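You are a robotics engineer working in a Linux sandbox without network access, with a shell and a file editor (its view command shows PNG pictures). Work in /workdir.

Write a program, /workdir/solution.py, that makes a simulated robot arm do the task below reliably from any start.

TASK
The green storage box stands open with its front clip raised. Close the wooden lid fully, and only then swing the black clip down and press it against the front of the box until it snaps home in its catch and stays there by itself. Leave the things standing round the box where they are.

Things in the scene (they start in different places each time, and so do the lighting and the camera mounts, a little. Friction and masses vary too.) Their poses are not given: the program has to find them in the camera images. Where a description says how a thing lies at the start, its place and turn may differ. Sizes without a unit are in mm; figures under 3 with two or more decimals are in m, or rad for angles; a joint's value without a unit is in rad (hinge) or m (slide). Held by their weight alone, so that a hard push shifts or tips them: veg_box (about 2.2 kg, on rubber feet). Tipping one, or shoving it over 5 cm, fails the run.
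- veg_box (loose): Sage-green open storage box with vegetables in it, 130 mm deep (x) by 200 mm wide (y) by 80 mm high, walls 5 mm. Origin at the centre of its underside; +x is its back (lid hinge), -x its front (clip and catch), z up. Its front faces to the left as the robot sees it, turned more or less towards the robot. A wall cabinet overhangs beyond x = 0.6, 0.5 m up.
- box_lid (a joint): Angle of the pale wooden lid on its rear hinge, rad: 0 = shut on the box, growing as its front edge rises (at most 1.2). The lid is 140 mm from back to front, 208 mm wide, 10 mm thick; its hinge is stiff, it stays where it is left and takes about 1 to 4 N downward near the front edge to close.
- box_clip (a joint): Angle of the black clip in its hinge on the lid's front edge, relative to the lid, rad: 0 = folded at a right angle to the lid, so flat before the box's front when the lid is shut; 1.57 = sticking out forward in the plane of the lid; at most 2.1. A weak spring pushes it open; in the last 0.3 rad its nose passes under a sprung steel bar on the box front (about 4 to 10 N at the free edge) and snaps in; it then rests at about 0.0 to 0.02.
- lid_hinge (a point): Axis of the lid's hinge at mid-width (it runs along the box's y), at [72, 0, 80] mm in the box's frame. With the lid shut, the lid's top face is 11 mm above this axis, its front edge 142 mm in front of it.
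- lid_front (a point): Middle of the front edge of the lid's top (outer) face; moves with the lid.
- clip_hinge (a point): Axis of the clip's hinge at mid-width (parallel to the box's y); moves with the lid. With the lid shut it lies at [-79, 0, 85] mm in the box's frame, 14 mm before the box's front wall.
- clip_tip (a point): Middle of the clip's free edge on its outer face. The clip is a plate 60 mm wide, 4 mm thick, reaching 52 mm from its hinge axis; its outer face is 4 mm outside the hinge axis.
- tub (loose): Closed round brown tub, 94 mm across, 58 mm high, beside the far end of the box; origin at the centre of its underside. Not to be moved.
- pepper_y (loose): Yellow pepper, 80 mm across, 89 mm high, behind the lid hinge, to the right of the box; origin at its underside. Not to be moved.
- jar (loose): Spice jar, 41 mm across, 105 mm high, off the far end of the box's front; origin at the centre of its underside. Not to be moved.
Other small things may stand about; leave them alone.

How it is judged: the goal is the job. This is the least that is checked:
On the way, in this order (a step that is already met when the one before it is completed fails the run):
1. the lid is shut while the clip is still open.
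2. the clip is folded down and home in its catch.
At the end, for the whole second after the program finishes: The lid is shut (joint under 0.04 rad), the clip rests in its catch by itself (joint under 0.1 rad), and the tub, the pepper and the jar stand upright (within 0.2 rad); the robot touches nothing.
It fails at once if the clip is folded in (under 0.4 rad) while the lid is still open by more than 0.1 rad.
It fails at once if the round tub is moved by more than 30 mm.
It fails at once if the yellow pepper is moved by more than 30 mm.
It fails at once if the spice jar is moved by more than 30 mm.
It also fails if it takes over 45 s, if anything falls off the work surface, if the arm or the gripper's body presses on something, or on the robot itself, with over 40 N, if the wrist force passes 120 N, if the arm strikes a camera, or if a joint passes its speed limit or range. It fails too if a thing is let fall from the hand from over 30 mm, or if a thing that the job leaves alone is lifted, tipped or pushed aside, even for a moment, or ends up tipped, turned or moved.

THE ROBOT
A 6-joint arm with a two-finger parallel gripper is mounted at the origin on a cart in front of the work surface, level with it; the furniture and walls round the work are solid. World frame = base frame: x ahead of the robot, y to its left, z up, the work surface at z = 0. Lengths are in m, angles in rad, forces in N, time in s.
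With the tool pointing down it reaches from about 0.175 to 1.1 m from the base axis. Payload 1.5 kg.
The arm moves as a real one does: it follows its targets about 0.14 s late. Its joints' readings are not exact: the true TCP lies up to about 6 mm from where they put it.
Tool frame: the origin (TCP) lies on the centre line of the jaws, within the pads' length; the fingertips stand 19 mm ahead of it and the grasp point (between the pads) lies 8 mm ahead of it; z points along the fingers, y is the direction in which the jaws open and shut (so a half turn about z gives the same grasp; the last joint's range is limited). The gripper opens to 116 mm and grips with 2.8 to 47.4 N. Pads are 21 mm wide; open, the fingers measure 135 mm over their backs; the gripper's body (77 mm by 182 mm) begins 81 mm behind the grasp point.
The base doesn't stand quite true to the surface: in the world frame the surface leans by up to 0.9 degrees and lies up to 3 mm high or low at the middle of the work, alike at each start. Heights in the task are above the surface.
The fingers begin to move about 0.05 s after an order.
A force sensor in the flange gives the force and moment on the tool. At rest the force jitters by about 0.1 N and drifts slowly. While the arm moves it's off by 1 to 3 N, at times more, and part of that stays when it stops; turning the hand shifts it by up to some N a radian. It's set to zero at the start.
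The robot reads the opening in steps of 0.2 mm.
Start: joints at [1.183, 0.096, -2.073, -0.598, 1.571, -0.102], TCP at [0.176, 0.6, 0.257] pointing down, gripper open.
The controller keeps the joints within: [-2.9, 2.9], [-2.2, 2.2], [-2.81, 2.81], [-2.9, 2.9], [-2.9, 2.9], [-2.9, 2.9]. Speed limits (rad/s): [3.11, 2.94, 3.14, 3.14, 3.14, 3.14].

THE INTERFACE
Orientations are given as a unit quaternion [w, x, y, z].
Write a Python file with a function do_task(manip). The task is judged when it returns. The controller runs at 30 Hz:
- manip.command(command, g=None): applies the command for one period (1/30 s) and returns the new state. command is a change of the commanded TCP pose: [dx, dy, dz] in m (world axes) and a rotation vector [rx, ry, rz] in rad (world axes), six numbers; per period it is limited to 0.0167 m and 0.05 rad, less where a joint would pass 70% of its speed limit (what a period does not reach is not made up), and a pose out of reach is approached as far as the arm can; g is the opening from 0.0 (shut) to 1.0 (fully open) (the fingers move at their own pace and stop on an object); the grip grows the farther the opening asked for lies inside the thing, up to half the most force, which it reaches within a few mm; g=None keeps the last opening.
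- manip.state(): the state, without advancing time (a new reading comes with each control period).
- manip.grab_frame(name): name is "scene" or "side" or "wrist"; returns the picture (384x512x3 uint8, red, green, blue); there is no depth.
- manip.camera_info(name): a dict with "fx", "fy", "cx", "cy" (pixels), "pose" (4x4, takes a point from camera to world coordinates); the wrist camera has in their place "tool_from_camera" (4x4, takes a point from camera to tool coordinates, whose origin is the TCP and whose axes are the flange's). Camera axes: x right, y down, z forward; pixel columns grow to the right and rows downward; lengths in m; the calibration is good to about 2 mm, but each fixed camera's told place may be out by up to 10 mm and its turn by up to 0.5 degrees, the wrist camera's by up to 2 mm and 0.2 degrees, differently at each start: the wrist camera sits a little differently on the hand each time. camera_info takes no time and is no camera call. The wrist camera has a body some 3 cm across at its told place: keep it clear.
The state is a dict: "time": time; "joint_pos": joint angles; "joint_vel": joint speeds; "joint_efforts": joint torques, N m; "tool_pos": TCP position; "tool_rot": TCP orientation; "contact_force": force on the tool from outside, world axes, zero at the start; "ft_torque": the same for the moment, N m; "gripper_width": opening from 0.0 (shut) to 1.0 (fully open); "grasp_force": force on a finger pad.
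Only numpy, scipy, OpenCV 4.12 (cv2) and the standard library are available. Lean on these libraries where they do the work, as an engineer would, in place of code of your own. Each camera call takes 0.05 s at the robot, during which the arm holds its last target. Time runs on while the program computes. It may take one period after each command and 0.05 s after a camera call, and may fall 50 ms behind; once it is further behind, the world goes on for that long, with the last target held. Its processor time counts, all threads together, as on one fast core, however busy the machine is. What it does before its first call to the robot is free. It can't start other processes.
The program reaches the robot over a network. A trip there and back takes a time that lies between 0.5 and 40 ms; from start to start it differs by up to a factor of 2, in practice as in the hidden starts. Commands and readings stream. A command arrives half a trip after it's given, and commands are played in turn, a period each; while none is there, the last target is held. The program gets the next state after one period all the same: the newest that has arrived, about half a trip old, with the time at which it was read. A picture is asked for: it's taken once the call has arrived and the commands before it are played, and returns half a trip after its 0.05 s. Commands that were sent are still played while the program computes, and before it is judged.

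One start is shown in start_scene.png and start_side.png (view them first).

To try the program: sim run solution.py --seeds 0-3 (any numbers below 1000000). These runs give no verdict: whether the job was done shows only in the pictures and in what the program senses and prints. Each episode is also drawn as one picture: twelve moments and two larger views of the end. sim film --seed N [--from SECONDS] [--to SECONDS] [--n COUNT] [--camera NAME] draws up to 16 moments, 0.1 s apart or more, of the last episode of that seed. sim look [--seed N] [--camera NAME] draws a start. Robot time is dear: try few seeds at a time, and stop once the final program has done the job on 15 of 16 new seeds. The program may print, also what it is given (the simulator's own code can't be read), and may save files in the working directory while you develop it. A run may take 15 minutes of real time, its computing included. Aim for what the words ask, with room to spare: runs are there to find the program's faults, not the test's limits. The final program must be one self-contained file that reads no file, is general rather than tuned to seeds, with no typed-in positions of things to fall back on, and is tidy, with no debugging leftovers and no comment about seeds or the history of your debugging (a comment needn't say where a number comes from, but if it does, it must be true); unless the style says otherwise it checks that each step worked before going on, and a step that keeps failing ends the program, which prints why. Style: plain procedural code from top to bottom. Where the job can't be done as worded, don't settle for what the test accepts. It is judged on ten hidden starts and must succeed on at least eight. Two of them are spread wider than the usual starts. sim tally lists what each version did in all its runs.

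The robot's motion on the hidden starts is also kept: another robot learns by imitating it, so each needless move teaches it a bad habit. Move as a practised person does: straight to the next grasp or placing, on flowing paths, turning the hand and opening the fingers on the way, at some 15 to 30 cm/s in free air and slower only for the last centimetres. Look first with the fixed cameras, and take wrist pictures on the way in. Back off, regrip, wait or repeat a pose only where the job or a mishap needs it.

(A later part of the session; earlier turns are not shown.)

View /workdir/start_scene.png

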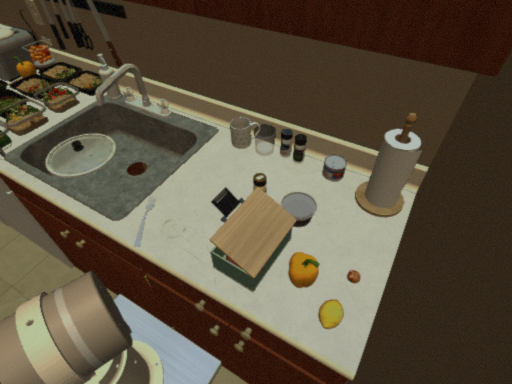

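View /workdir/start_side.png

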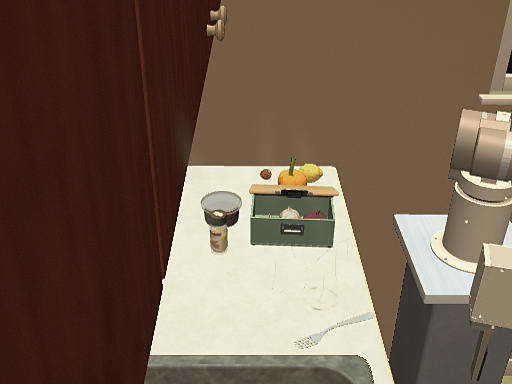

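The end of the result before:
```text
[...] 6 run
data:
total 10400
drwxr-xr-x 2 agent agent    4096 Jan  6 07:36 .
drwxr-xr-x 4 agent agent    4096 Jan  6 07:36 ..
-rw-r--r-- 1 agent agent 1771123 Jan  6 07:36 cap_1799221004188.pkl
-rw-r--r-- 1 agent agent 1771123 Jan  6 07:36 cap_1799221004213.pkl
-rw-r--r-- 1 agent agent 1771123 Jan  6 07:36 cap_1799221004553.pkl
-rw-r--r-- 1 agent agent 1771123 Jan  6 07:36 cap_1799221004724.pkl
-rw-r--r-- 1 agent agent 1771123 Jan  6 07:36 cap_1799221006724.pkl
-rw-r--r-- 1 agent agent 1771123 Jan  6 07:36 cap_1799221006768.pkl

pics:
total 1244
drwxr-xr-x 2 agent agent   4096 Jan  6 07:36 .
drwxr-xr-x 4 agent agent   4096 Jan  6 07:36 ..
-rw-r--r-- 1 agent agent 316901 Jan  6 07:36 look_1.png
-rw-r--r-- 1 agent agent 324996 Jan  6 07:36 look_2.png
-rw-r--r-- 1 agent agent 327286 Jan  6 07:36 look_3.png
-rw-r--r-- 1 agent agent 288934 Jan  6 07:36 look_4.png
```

```bash
cd /workdir; cat > v.py <<'E'
import pickle,glob,cv2,numpy as np
fs=sorted(glob.glob('data/cap_*'))
A=[];B=[]
for f in fs:
    d=pickle.load(open(f,'rb')); print(f,d['scene_info']['pose'][:3,3])
    A.append(cv2.resize(d['scene'][130:310,150:330],None,fx=3,fy=3,interpolation=cv2.INTER_CUBIC))
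    B.append(cv2.resize(d['side'][120:300,190:370],None,fx=3,fy=3,interpolation=cv2.INTER_CUBIC))
g=lambda L:np.vstack([np.hstack(L[:3]),np.hstack(L[3:6])])[...,::-1]
cv2.imwrite('a.png',g(A));cv2.imwrite('b.png',g(B))
E
python3 v.py
```

View /workdir/a.png

View /workdir/b.png

```text
data/cap_1799221004188.pkl [ 0.04369743 -0.32400909  0.74904623]
data/cap_1799221004213.pkl [ 0.02581372 -0.34355638  0.75053644]
data/cap_1799221004553.pkl [ 0.01992974 -0.34061257  0.75522927]
data/cap_1799221004724.pkl [ 0.03084422 -0.32801313  0.75957988]
data/cap_1799221006724.pkl [ 0.03274297 -0.31299269  0.75112891]
data/cap_1799221006768.pkl [ 0.03657694 -0.31769799  0.77409788]
```

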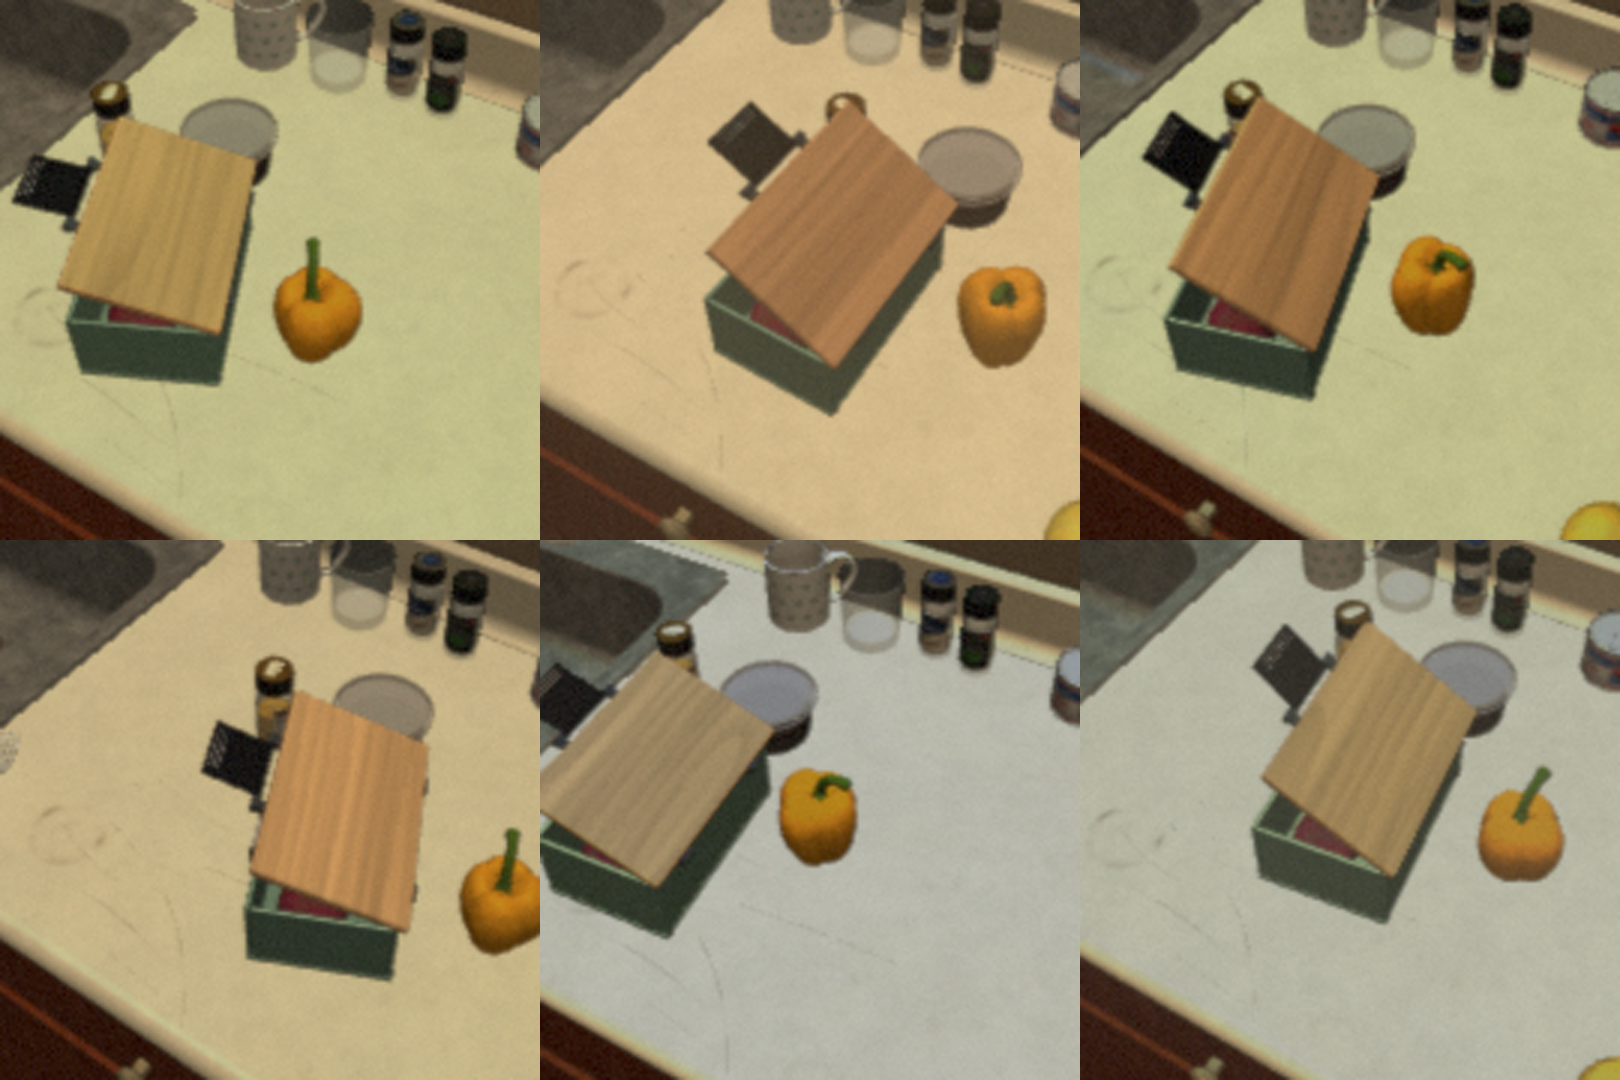

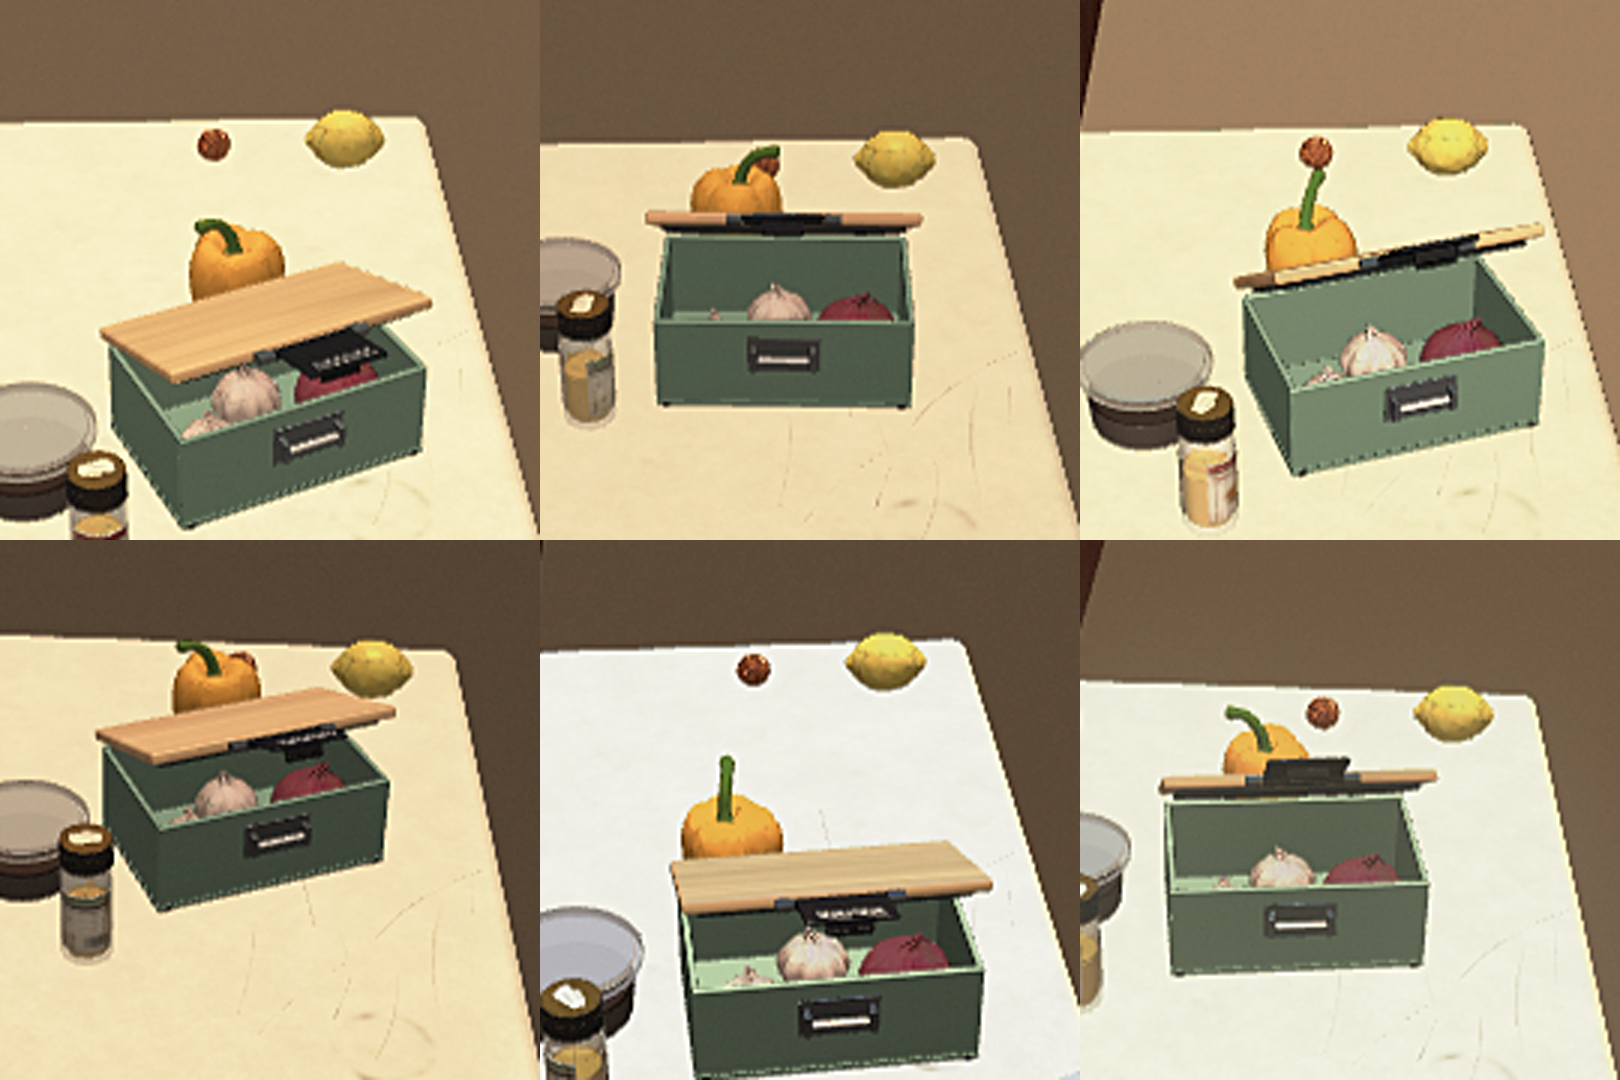

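```bash
cd /workdir; mkdir -p looks; for s in $(seq 10 33); do for c in side scene; do p=$(sim look --seed $s --camera $c | awk '{print $2}'); mv $p looks/${c}_$s.png; done; done
cat > v2.py <<'E'
import cv2,numpy as np
for c,(r0,r1,c0,c1) in (('side',(110,340,140,410)),('scene',(110,340,110,380))):
    L=[cv2.imread(f'looks/{c}_{s}.png')[r0:r1,c0:c1] for s in range(10,34)]
    cv2.imwrite(c+'_m.png',np.vstack([np.hstack(L[i:i+6]) for i in range(0,24,6)]))
E
python3 v2.py; sim tally
```

View /workdir/side_m.png

View /workdir/scene_m.png

```text
version 1, cap.py: 6 runs, on seeds 0-5; peak wrist force 0 N, highest fall 0 mm, largest shift of a thing to be left alone 0 mm
The program as it stands hasn't run.
```

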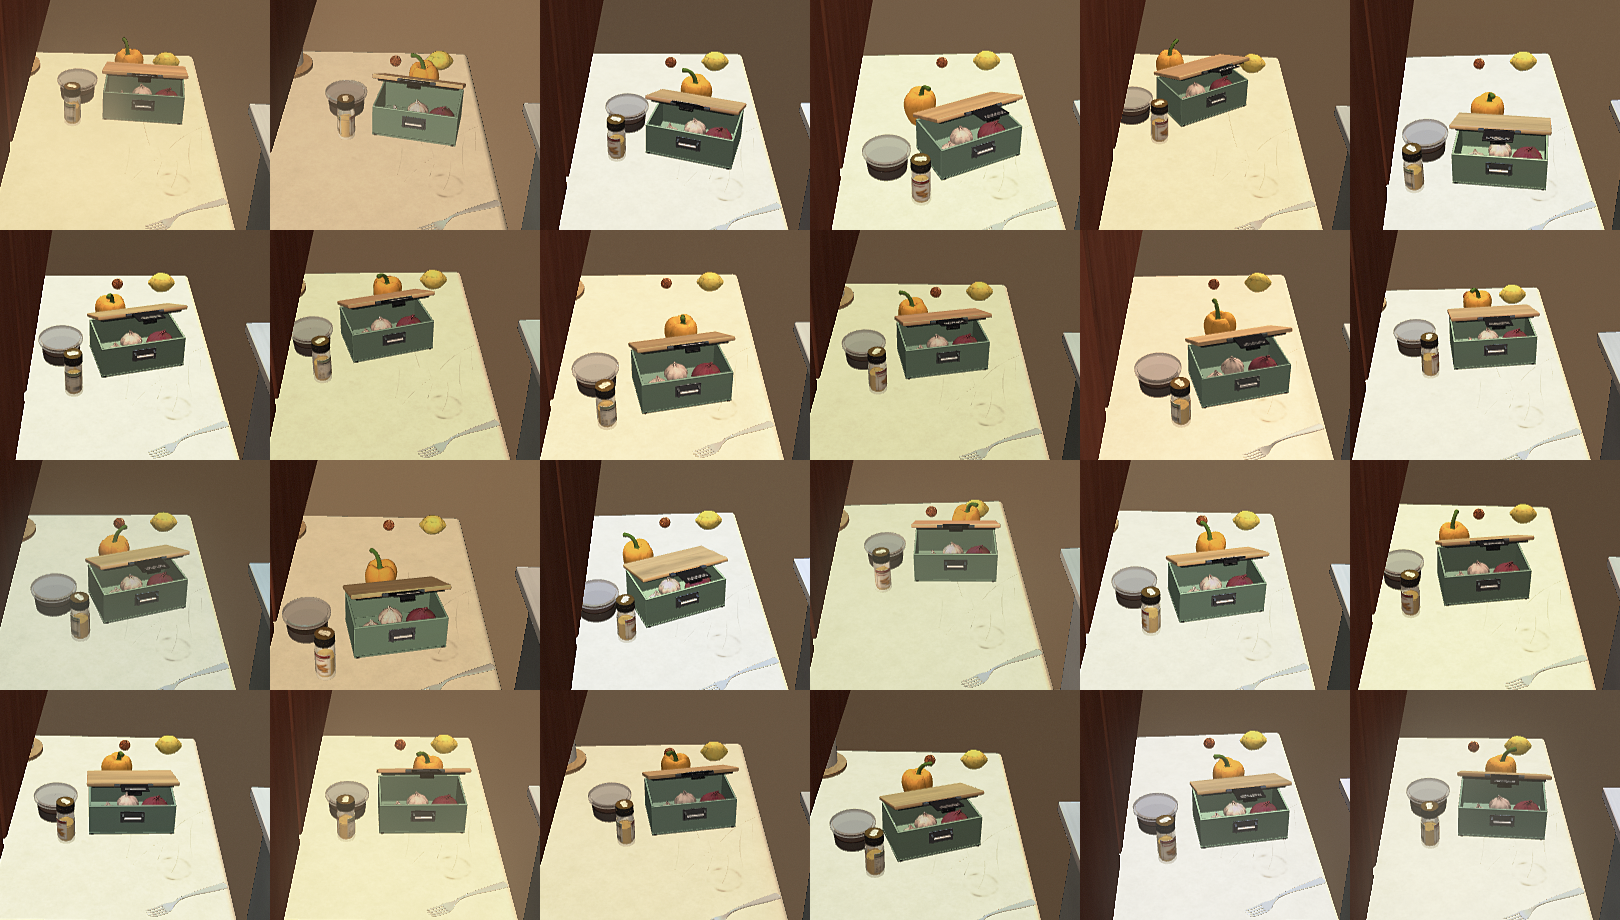

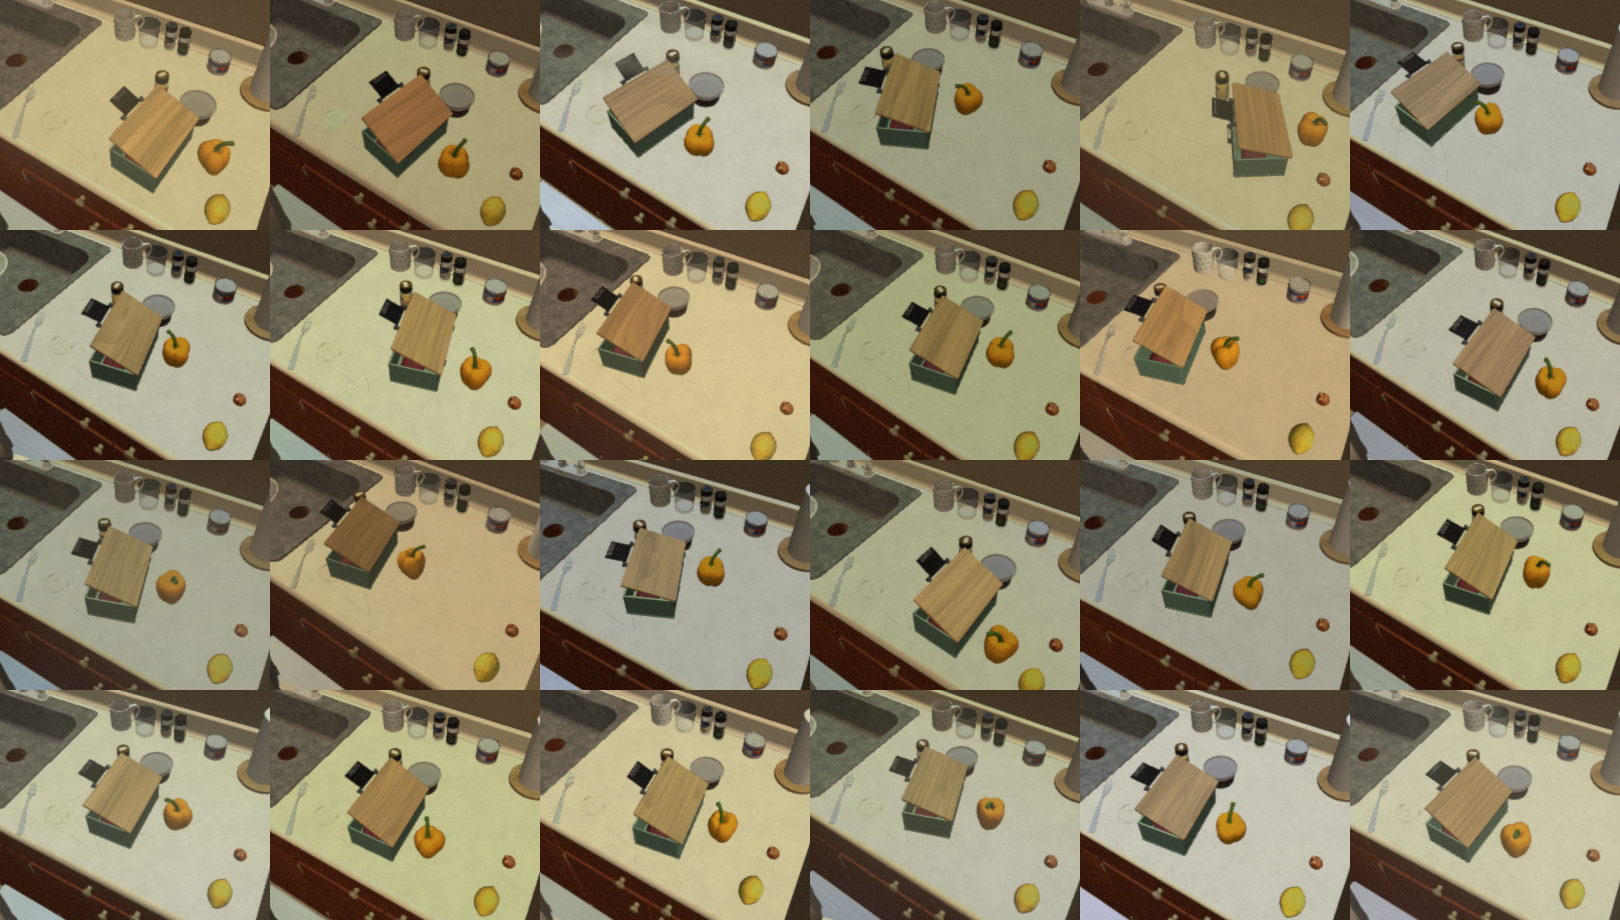

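```bash
cd /workdir; cat > vision.py <<'E'
import cv2
import numpy as np
from numpy.lib.stride_tricks import sliding_window_view
from scipy.optimize import least_squares
from scipy.spatial.transform import Rotation, Slerp

# A box estimate is the vector [x, y, z, yaw, lid angle, clip angle].
X, Y, Z, YAW, LID, CLIP = range(6)

# The box is three blocks (low corner, high corner), each in the frame of its own part.
# The lid's frame lies in the lid hinge and the clip's in the clip hinge; with both
# shut, their axes are the box's.
BODY_PART, LID_PART, CLIP_PART = range(3)
BLOCKS = np.array([[[-0.065, -0.100, 0.003], [0.065, 0.100, 0.080]],
                   [[-0.142, -0.104, 0.001], [-0.002, 0.104, 0.011]],
                   [[-0.004, -0.030, -0.052], [0.000, 0.030, 0.000]]])
LID_HINGE = np.array([0.072, 0.0, 0.080])      # in the box's frame
CLIP_HINGE = np.array([-0.151, 0.0, 0.005])    # in the lid's frame
EDGE_BINS = 12                                 # edge directions told apart


def frame(position, yaw=0.0, pitch=0.0):
    """4x4 pose: turned by yaw about z, then by pitch about the new y."""
    cy, sy, cp, sp = np.cos(yaw), np.sin(yaw), np.cos(pitch), np.sin(pitch)
    return np.array([[cy * cp, -sy, cy * sp, position[0]],
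                     [sy * cp, cy, sy * sp, position[1]],
                     [-sp, 0.0, cp, position[2]],
                     [0.0, 0.0, 0.0, 1.0]])


def apply(pose, points):
    return points @ pose[:3, :3].T + pose[:3, 3]


def part_frames(box):
    """World poses of the body, the lid and the clip."""
    body = frame(box[:3], yaw=box[YAW])
    lid = body @ frame(LID_HINGE, pitch=box[LID])
    return np.array([body, lid, lid @ frame(CLIP_HINGE, pitch=box[CLIP])])


def edge_samples():
    """Points along the blocks' long edges: their part, their place and the edge's direction."""
    parts, points, directions = [], [], []
    for part, (block, spacing) in enumerate(zip(BLOCKS, (0.008, 0.008, 0.005))):
        for axis in range(3):
            count = int((block[1, axis] - block[0, axis]) / spacing)
            if count < 3:
                continue
            a, b = (axis + 1) % 3, (axis + 2) % 3
            for i, j in np.ndindex(2, 2):
                edge = np.empty((count, 3))
                edge[:, axis] = np.linspace(*block[:, axis], count + 2)[1:-1]
                edge[:, a], edge[:, b] = block[i, a], block[j, b]
                parts += [part] * count
                points += list(edge)
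                directions += [np.eye(3)[axis]] * count
    return np.array(parts), np.array(points), np.array(directions)


EDGE_PART, EDGE_POINT, EDGE_DIRECTION = edge_samples()


def make_view(image, info, pose, hand=None):
    """A picture with its calibration and its edge strength in each direction."""
    smooth = cv2.GaussianBlur(np.sqrt(image.astype(np.float32)), (0, 0), 0.8)
    gx = cv2.Sobel(smooth, cv2.CV_32F, 1, 0, scale=0.125)
    gy = cv2.Sobel(smooth, cv2.CV_32F, 0, 1, scale=0.125)
    total = np.ones((1, 3), np.float32)
    tensor = cv2.merge([cv2.transform(g, total) for g in (gx * gx, gx * gy, gy * gy)])
    return {"image": image, "pose": pose, "to_camera": np.linalg.inv(pose), "tensor": tensor,
            "focal": np.array([info["fx"], info["fy"]]),
            "centre": np.array([info["cx"], info["cy"]]), "shift": np.zeros(2), "hand": hand}


def project(view, points):
    local = apply(view["to_camera"], points)
    return local[:, :2] / local[:, 2:] * view["focal"] + view["centre"] + view["shift"]


def back_project(view, pixel, height):
    """Where a pixel's ray meets the level plane at the given height."""
    ray = view["pose"][:3, :3] @ np.append((pixel - view["centre"]) / view["focal"], 1.0)
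    eye = view["pose"][:3, 3]
    return eye + ray * (height - eye[2]) / ray[2]


def edge_points(box, which, along=0.0):
    frames = part_frames(box)[EDGE_PART[which]]
    local = EDGE_POINT[which] + along * EDGE_DIRECTION[which]
    return np.einsum("nij,nj->ni", frames[:, :3, :3], local) + frames[:, :3, 3]


def hidden_by(block, pose, eye, points):
    """Which points the block hides from the eye."""
    inverse = np.linalg.inv(pose)
    start = apply(inverse, eye)
    rays = apply(inverse, points) - start + 1e-12
    low, high = (block[0] + 1e-4 - start) / rays, (block[1] - 1e-4 - start) / rays
    enter, leave = np.minimum(low, high).max(axis=1), np.maximum(low, high).min(axis=1)
    return (enter < leave) & (enter < 1.0) & (leave > 0.0)


def visible_edges(view, box, parts):
    """The parts' edge points in sight: their indices, pixels and normals in the picture."""
    which = np.flatnonzero(np.isin(EDGE_PART, parts))
    points = edge_points(box, which)
    pixels = project(view, points)
    seen = np.all((pixels > 2) & (pixels < np.array(view["image"].shape[1::-1]) - 3), axis=1)
    blocks = [(BLOCKS[part], pose) for part, pose in enumerate(part_frames(box)) if part <= max(parts)]
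    if view["hand"] is not None:
        blocks += [(block, view["hand"]) for block in HAND_BLOCKS]
    for block, pose in blocks:
        seen &= ~hidden_by(block, pose, view["pose"][:3, 3], points)
    which, pixels = which[seen], pixels[seen]
    tangents = project(view, edge_points(box, which, along=0.001)) - pixels
    normals = tangents[:, ::-1] * [1, -1] / np.linalg.norm(tangents, axis=1, keepdims=True)
    return which, pixels, normals


def edge_strength(view, pixels, normals):
    """Edge strength across each normal; pixels holds one row of places for each normal."""
    tensor = cv2.remap(view["tensor"], pixels.astype(np.float32), None, cv2.INTER_LINEAR)
    nx, ny = normals.T
    weights = np.stack([nx * nx - ny * ny, 4 * nx * ny, ny * ny - nx * nx], axis=1)
    return np.sqrt(np.maximum(tensor @ weights[:, :, None].astype(np.float32), 0.0))[..., 0]


def match(view, box, parts, reach, step=1):
    """Slide the parts' outline up to reach pixels: the best score and its shift."""
    which, pixels, normals = visible_edges(view, box, parts)
    if len(which) == 0:
        return 0.0, np.zeros(2)
    shifts = np.mgrid[-reach:reach + 1:step, -reach:reach + 1:step].reshape(2, -1).T
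    strength = edge_strength(view, pixels.astype(np.float32)[:, None] + shifts.astype(np.float32), normals)
    scores = (strength / (strength + 0.5)).sum(axis=0) / (len(which) + 10)
    return scores.max(), shifts[scores.argmax()].astype(float)


def varied(box, index, value):
    box = box.copy()
    box[index] = value
    return box


def refine(views, box, parts, spread, shift_spread, reaches):
    """Pull the model's edges onto the pictures' edges; also returns the share that fits."""
    prior = box.copy()
    for reach in reaches:
        offsets = np.arange(-reach, reach + 0.1, 0.25)
        pairs = []
        for view in views:
            which, pixels, normals = visible_edges(view, box, parts)
            strength = edge_strength(view, pixels[:, None] + offsets[:, None] * normals[:, None], normals)
            best = (strength * np.exp(-0.5 * (offsets / reach) ** 2)).argmax(axis=1)
            found = (strength[np.arange(len(best)), best] > 0.15) & (best > 0) & (best < len(offsets) - 1)
            targets = pixels + offsets[best, None] * normals
            pairs.append((view, which[found], targets[found], normals[found], len(which)))

        def misfits(values):
            rows = []
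            for (view, which, targets, normals, _), shift in zip(pairs, values[6:].reshape(-1, 2)):
                view["shift"] = shift
                rows.append(((project(view, edge_points(values[:6], which)) - targets) * normals).sum(axis=1))
            return np.concatenate(rows)

        def residuals(values):
            return np.concatenate([np.arcsinh(misfits(values) / 0.5) * 0.5,
                                   (values[:6] - prior) / spread, values[6:] / shift_spread])

        start = np.concatenate([box] + [view["shift"] for view in views])
        values = least_squares(residuals, start, method="lm", x_scale="jac", ftol=1e-3, xtol=1e-4).x
        box = values[:6]
        share = np.sum(np.abs(misfits(values)) < 1.0) / max(sum(pair[-1] for pair in pairs), 1)
    return box, share


def green_places(view):
    """Places on the counter under the picture's large green patches, greenest first."""
    image = cv2.GaussianBlur(view["image"], (0, 0), 1.0).astype(np.float32) + 1.0
    sample = image[::4, ::4].reshape(-1, 3)
    brightness = sample.sum(axis=1)
    white = np.median(sample[brightness > np.percentile(brightness, 88)], axis=0)
    red, green, blue = cv2.split(image / white)
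    mask = ((green > 1.12 * red) & (blue > 0.95 * red) & (green > 0.92 * blue) & (green > 0.12)).astype(np.uint8)
    mask = cv2.morphologyEx(mask, cv2.MORPH_OPEN, np.ones((3, 3), np.uint8))
    mask = cv2.morphologyEx(mask, cv2.MORPH_CLOSE, np.ones((7, 7), np.uint8))
    _, _, stats, centres = cv2.connectedComponentsWithStats(mask)
    areas = stats[1:, cv2.CC_STAT_AREA]
    return [back_project(view, centres[1 + i], 0.05) for i in np.argsort(-areas)[:3] if areas[i] > 400]


def fit_fixed(side, scene, place):
    """Fit the box near a place to both fixed views; also returns the share of edges that fit."""
    side["shift"], scene["shift"] = np.zeros(2), np.zeros(2)
    guesses = [np.array([place[0], place[1], 0.0, yaw, 0.5, 1.57]) for yaw in np.radians(np.arange(-130, -15, 5))]
    matches = [match(side, guess, [BODY_PART], 14, 2) for guess in guesses]
    best = np.argmax([score for score, _ in matches])
    box = guesses[best]
    box[:3] = back_project(side, project(side, box[None, :3])[0] + matches[best][1], 0.0)
    box, _ = refine([side], box, [BODY_PART], np.array([0.05, 0.05, 0.001, 0.3, 0.01, 0.01]), 0.1, (3, 2))

    parts = [BODY_PART, LID_PART]
    guesses = [varied(box, LID, angle) for angle in np.arange(0.0, 1.21, 0.05)]
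    matches = [match(scene, guess, parts, 14, 2) for guess in guesses]
    best = np.argmax([score + match(side, guess, parts, 0)[0] for guess, (score, _) in zip(guesses, matches)])
    box, scene["shift"] = guesses[best], matches[best][1]
    spread = np.array([0.1, 0.1, 0.003, 0.3, 0.3, 0.3])
    box, share = refine([side, scene], box, parts, spread, 3.0, (3, 2))

    guesses = [varied(box, CLIP, angle) for angle in np.arange(0.4, 2.11, 0.05)]
    box = max(guesses, key=lambda guess: sum(match(view, guess, [CLIP_PART], 0)[0] for view in (side, scene)))
    return box, share
E
cat > tv.py <<'E'
import pickle,glob,time,sys
from vision import *
np.set_printoptions(precision=4,suppress=True,linewidth=150)
def draw(view,box,half=70,k=4):
    c=project(view,box[None,:3]+[0,0,.07])[0].astype(int)
    im=cv2.getRectSubPix(view['image'],(2*half+1,2*half+1),(float(c[0]),float(c[1])))
    im=cv2.resize(im,None,fx=k,fy=k,interpolation=cv2.INTER_CUBIC)
    w,px,n=visible_edges(view,box,[0,1,2])
    for p,q in zip(px,EDGE_PART[w]):
        cv2.circle(im,tuple(np.round((p-c+half+.5)*k-.5).astype(int).tolist()),1,[(255,0,0),(0,0,255),(0,255,255)][q],-1)
    return im[...,::-1]
if __name__=='__main__':
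    L=[]
    for f in sorted(glob.glob('data/cap_*')):
        d=pickle.load(open(f,'rb')); t=time.process_time()
        V=[make_view(d[n],d[n+'_info'],d[n+'_info']['pose']) for n in('side','scene')]
        pl=green_places(V[0]); box,sh=fit_fixed(*V,pl[0])
        print(len(pl),pl[0],box,round(sh,2),V[0]['shift'],V[1]['shift'],round(time.process_time()-t,2))
        L.append(np.vstack([draw(v,box) for v in V]))
    cv2.imwrite('a.png',np.hstack(L[:3]));cv2.imwrite('b.png',np.hstack(L[3:]))
E
OMP_NUM_THREADS=1 python3 tv.py
```

View /workdir/a.png

View /workdir/b.png

```text
1 [0.4649 0.1441 0.05  ] [ 0.4665  0.0922 -0.0016 -1.1372  0.3325  1.55  ] 0.81 [ 3.5203 -0.6896] [0.0698 1.0101] 0.1
1 [ 0.4756 -0.006   0.05  ] [ 0.4729 -0.0353  0.0003 -1.6     0.5556  1.5   ] 0.81 [-0.2723  3.8942] [2.3567 0.4674] 0.09
1 [0.4596 0.069  0.05  ] [ 0.4465  0.0387 -0.0029 -1.2765  0.5991  1.65  ] 0.81 [-3.7605  3.3127] [-1.9419  1.9681] 0.09
1 [ 0.4872 -0.0407  0.05  ] [ 0.4876 -0.0635  0.0009 -1.1468  0.3783  1.75  ] 0.79 [ 1.7326 -3.6133] [1.0318 2.8401] 0.09
Traceback (most recent call last):
  File "/workdir/tv.py", line 17, in <module>
    pl=green_places(V[0]); box,sh=fit_fixed(*V,pl[0])
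                                               ~~^^^
IndexError: list index out of range
```

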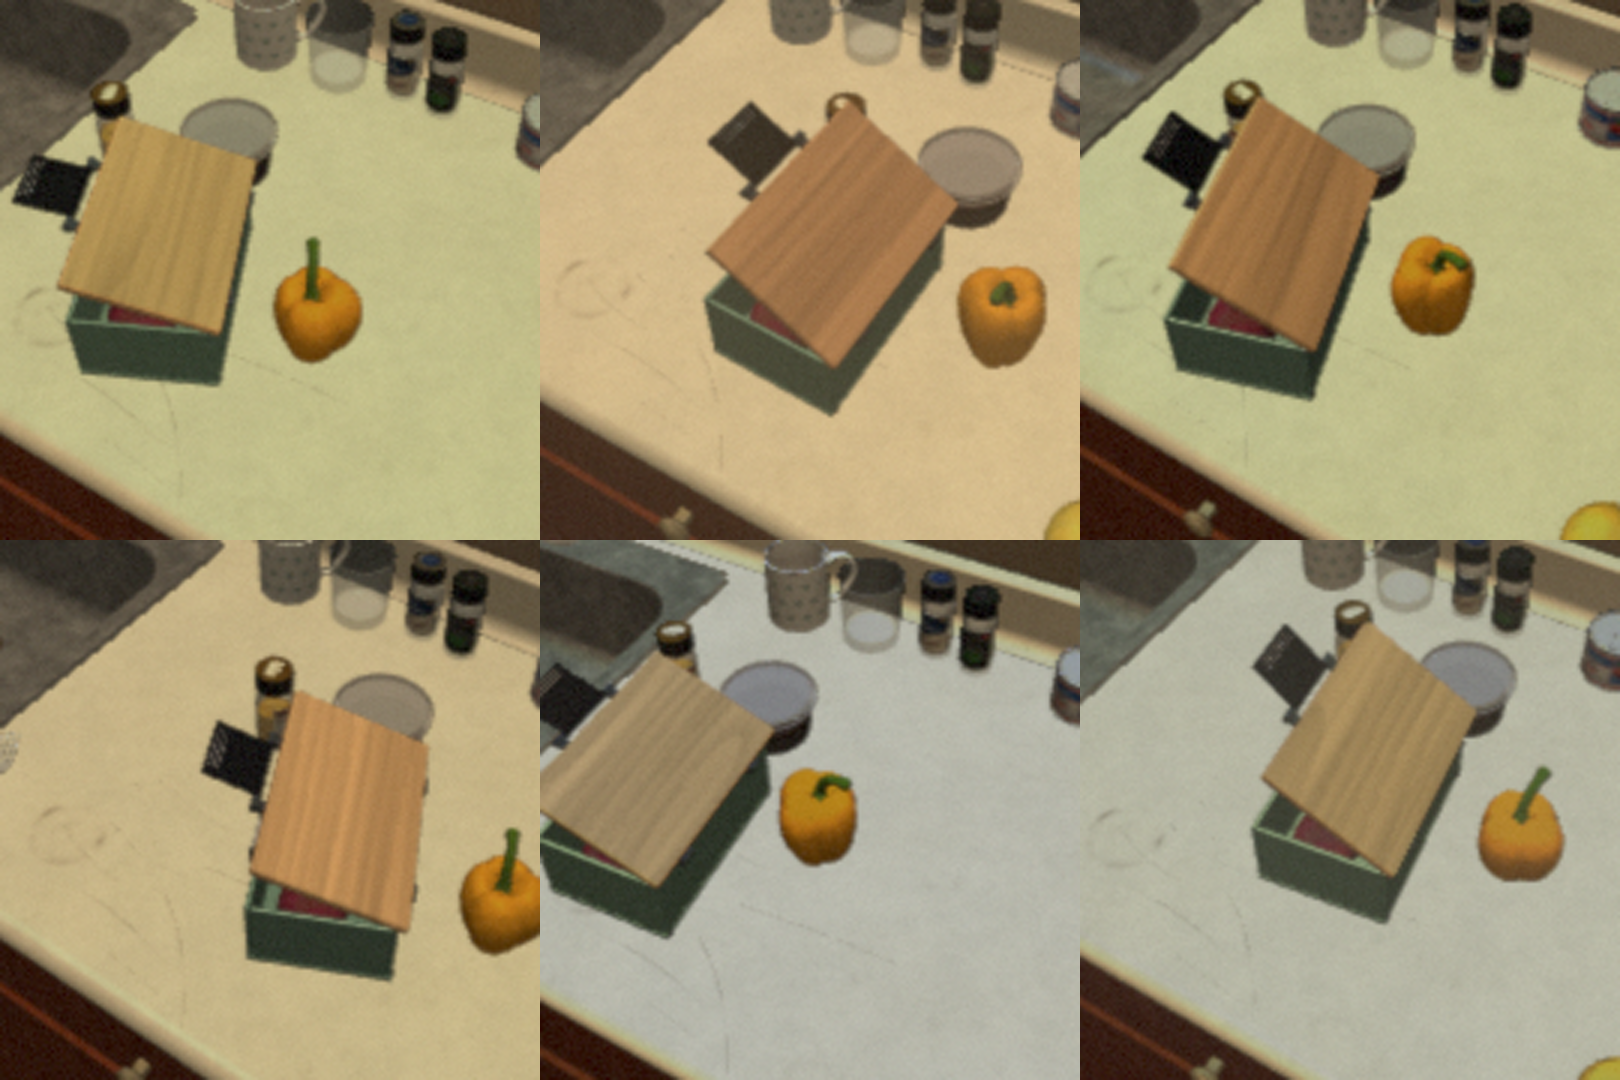

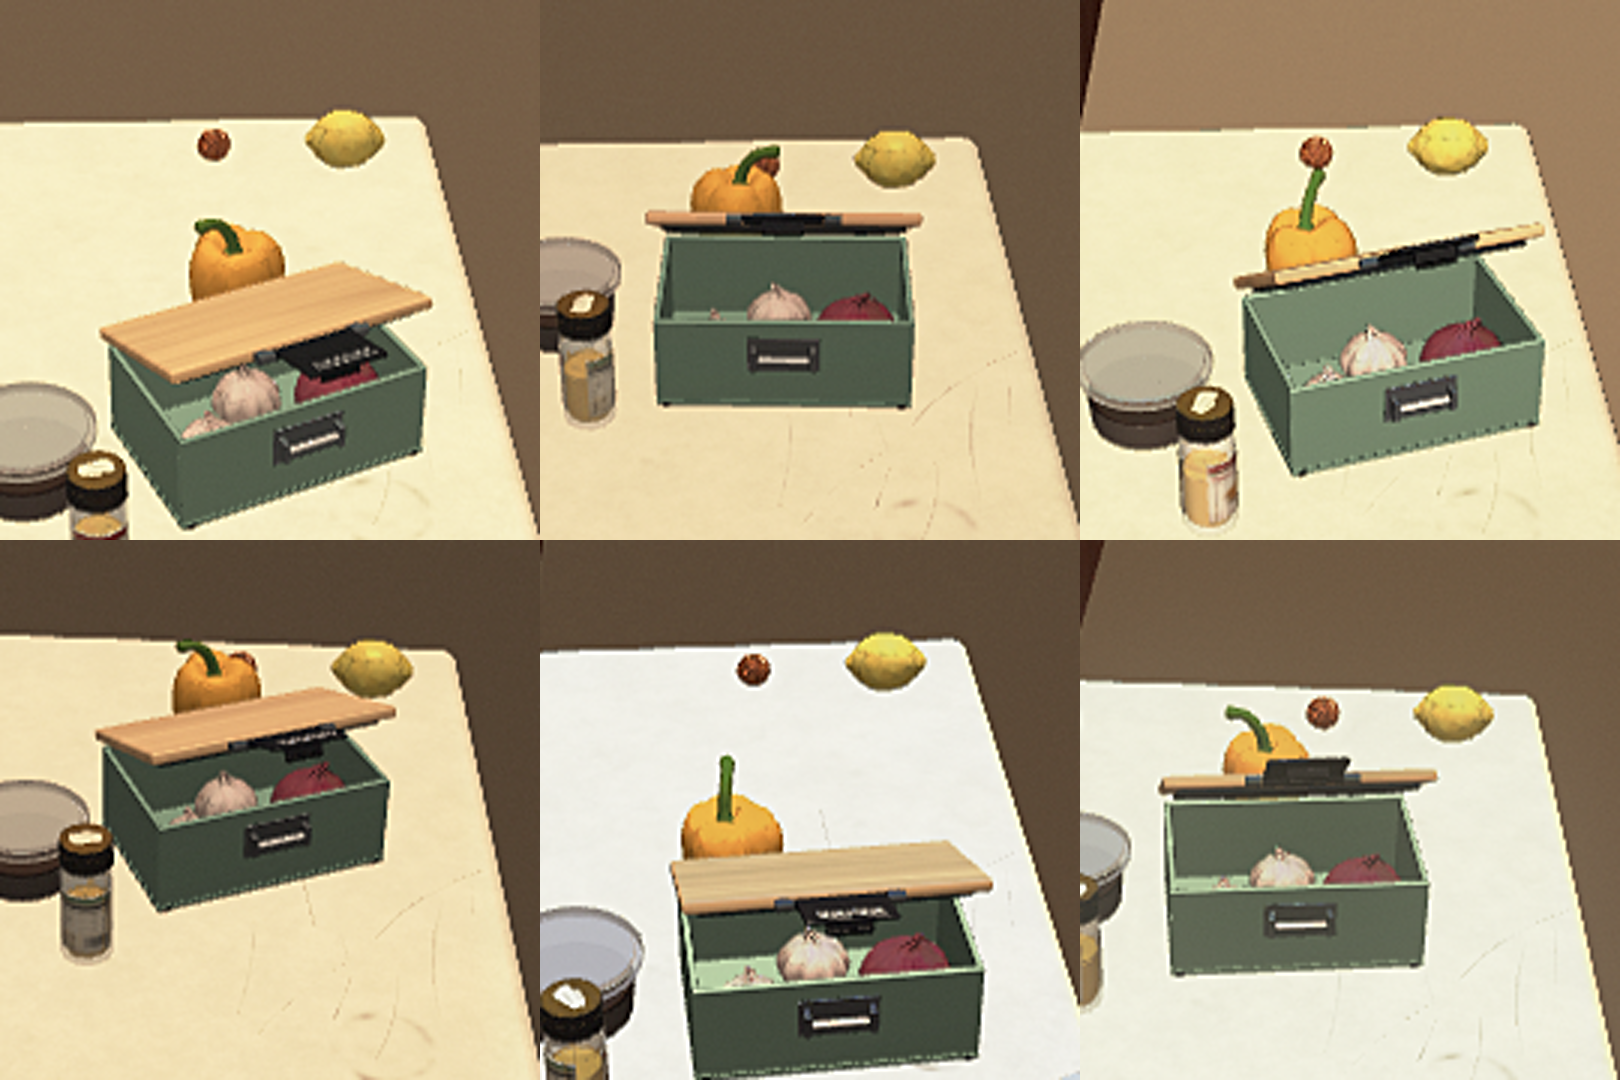

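```bash
cd /workdir; cat > col.py <<'E'
import cv2,glob,pickle,numpy as np
np.set_printoptions(precision=2,suppress=True,linewidth=150)
ims=[pickle.load(open(f,'rb'))['side'] for f in sorted(glob.glob('data/cap_*'))]+[cv2.imread(f)[...,::-1].copy() for f in sorted(glob.glob('looks/side*'))]
L=[]
for im in ims:
    image=cv2.GaussianBlur(im,(0,0),1.0).astype(np.float32)+1
    s=image[::4,::4].reshape(-1,3); b=s.sum(1); white=np.median(s[b>np.percentile(b,88)],axis=0)
    r,g,bl=cv2.split(image/white)
    gr=2*g/(r+bl)
    m=(gr>1.1)&(g>r*1.05)&(g>.12)&(bl>.7*r)
    m=cv2.morphologyEx(m.astype(np.uint8),cv2.MORPH_OPEN,np.ones((3,3),np.uint8))
    n,lab,st,c=cv2.connectedComponentsWithStats(cv2.morphologyEx(m,cv2.MORPH_CLOSE,np.ones((7,7),np.uint8)))
    o=np.argsort(-st[1:,4])[:3]+1
    k=(lab==o[0])&(m>0)
    print(white,np.median(image[k],axis=0),np.percentile((g/r)[k],[10,50]),np.percentile((g/bl)[k],[10,50]),np.percentile((bl/r)[k],[10,50]),np.percentile(gr[k],[10,50]),st[o,4])
    v=im.copy(); v[m>0]=(255,0,255); L.append(cv2.resize(v,None,fx=.5,fy=.5))
cv2.imwrite('a.png',np.vstack([np.hstack(L[i:i+6]) for i in range(0,30,6)])[...,::-1])
E
python3 col.py
```

View /workdir/a.png

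```text
[247. 239. 198.] [146. 166. 131.] [1.17 1.17] [1.04 1.04] [1.12 1.12] [1.1 1.1] [48 24]
[239. 221. 175.] [79. 91. 73.] [1.25 1.25] [0.99 0.99] [1.26 1.26] [1.1 1.1] [43 30 17]
[244. 237. 196.] [118. 135. 108.] [1.18 1.18] [1.03 1.04] [1.13 1.14] [1.1 1.1] [148 112 103]
[243. 226. 182.] [63. 72. 58.] [1.23 1.23] [1. 1.] [1.23 1.23] [1.1 1.1] [180  95  75]
[240. 240. 232.] [67. 76. 62.] [1.11 1.13] [1.17 1.19] [0.93 0.95] [1.14 1.16] [3780]
[240. 239. 223.] [ 95. 102.  84.] [1.08 1.09] [1.13 1.14] [0.94 0.95] [1.1  1.11] [3672]
Traceback (most recent call last):
  File "/workdir/col.py", line 14, in <module>
    k=(lab==o[0])&(m>0)
            ~^^^
IndexError: index 0 is out of bounds for axis 0 with size 0
```

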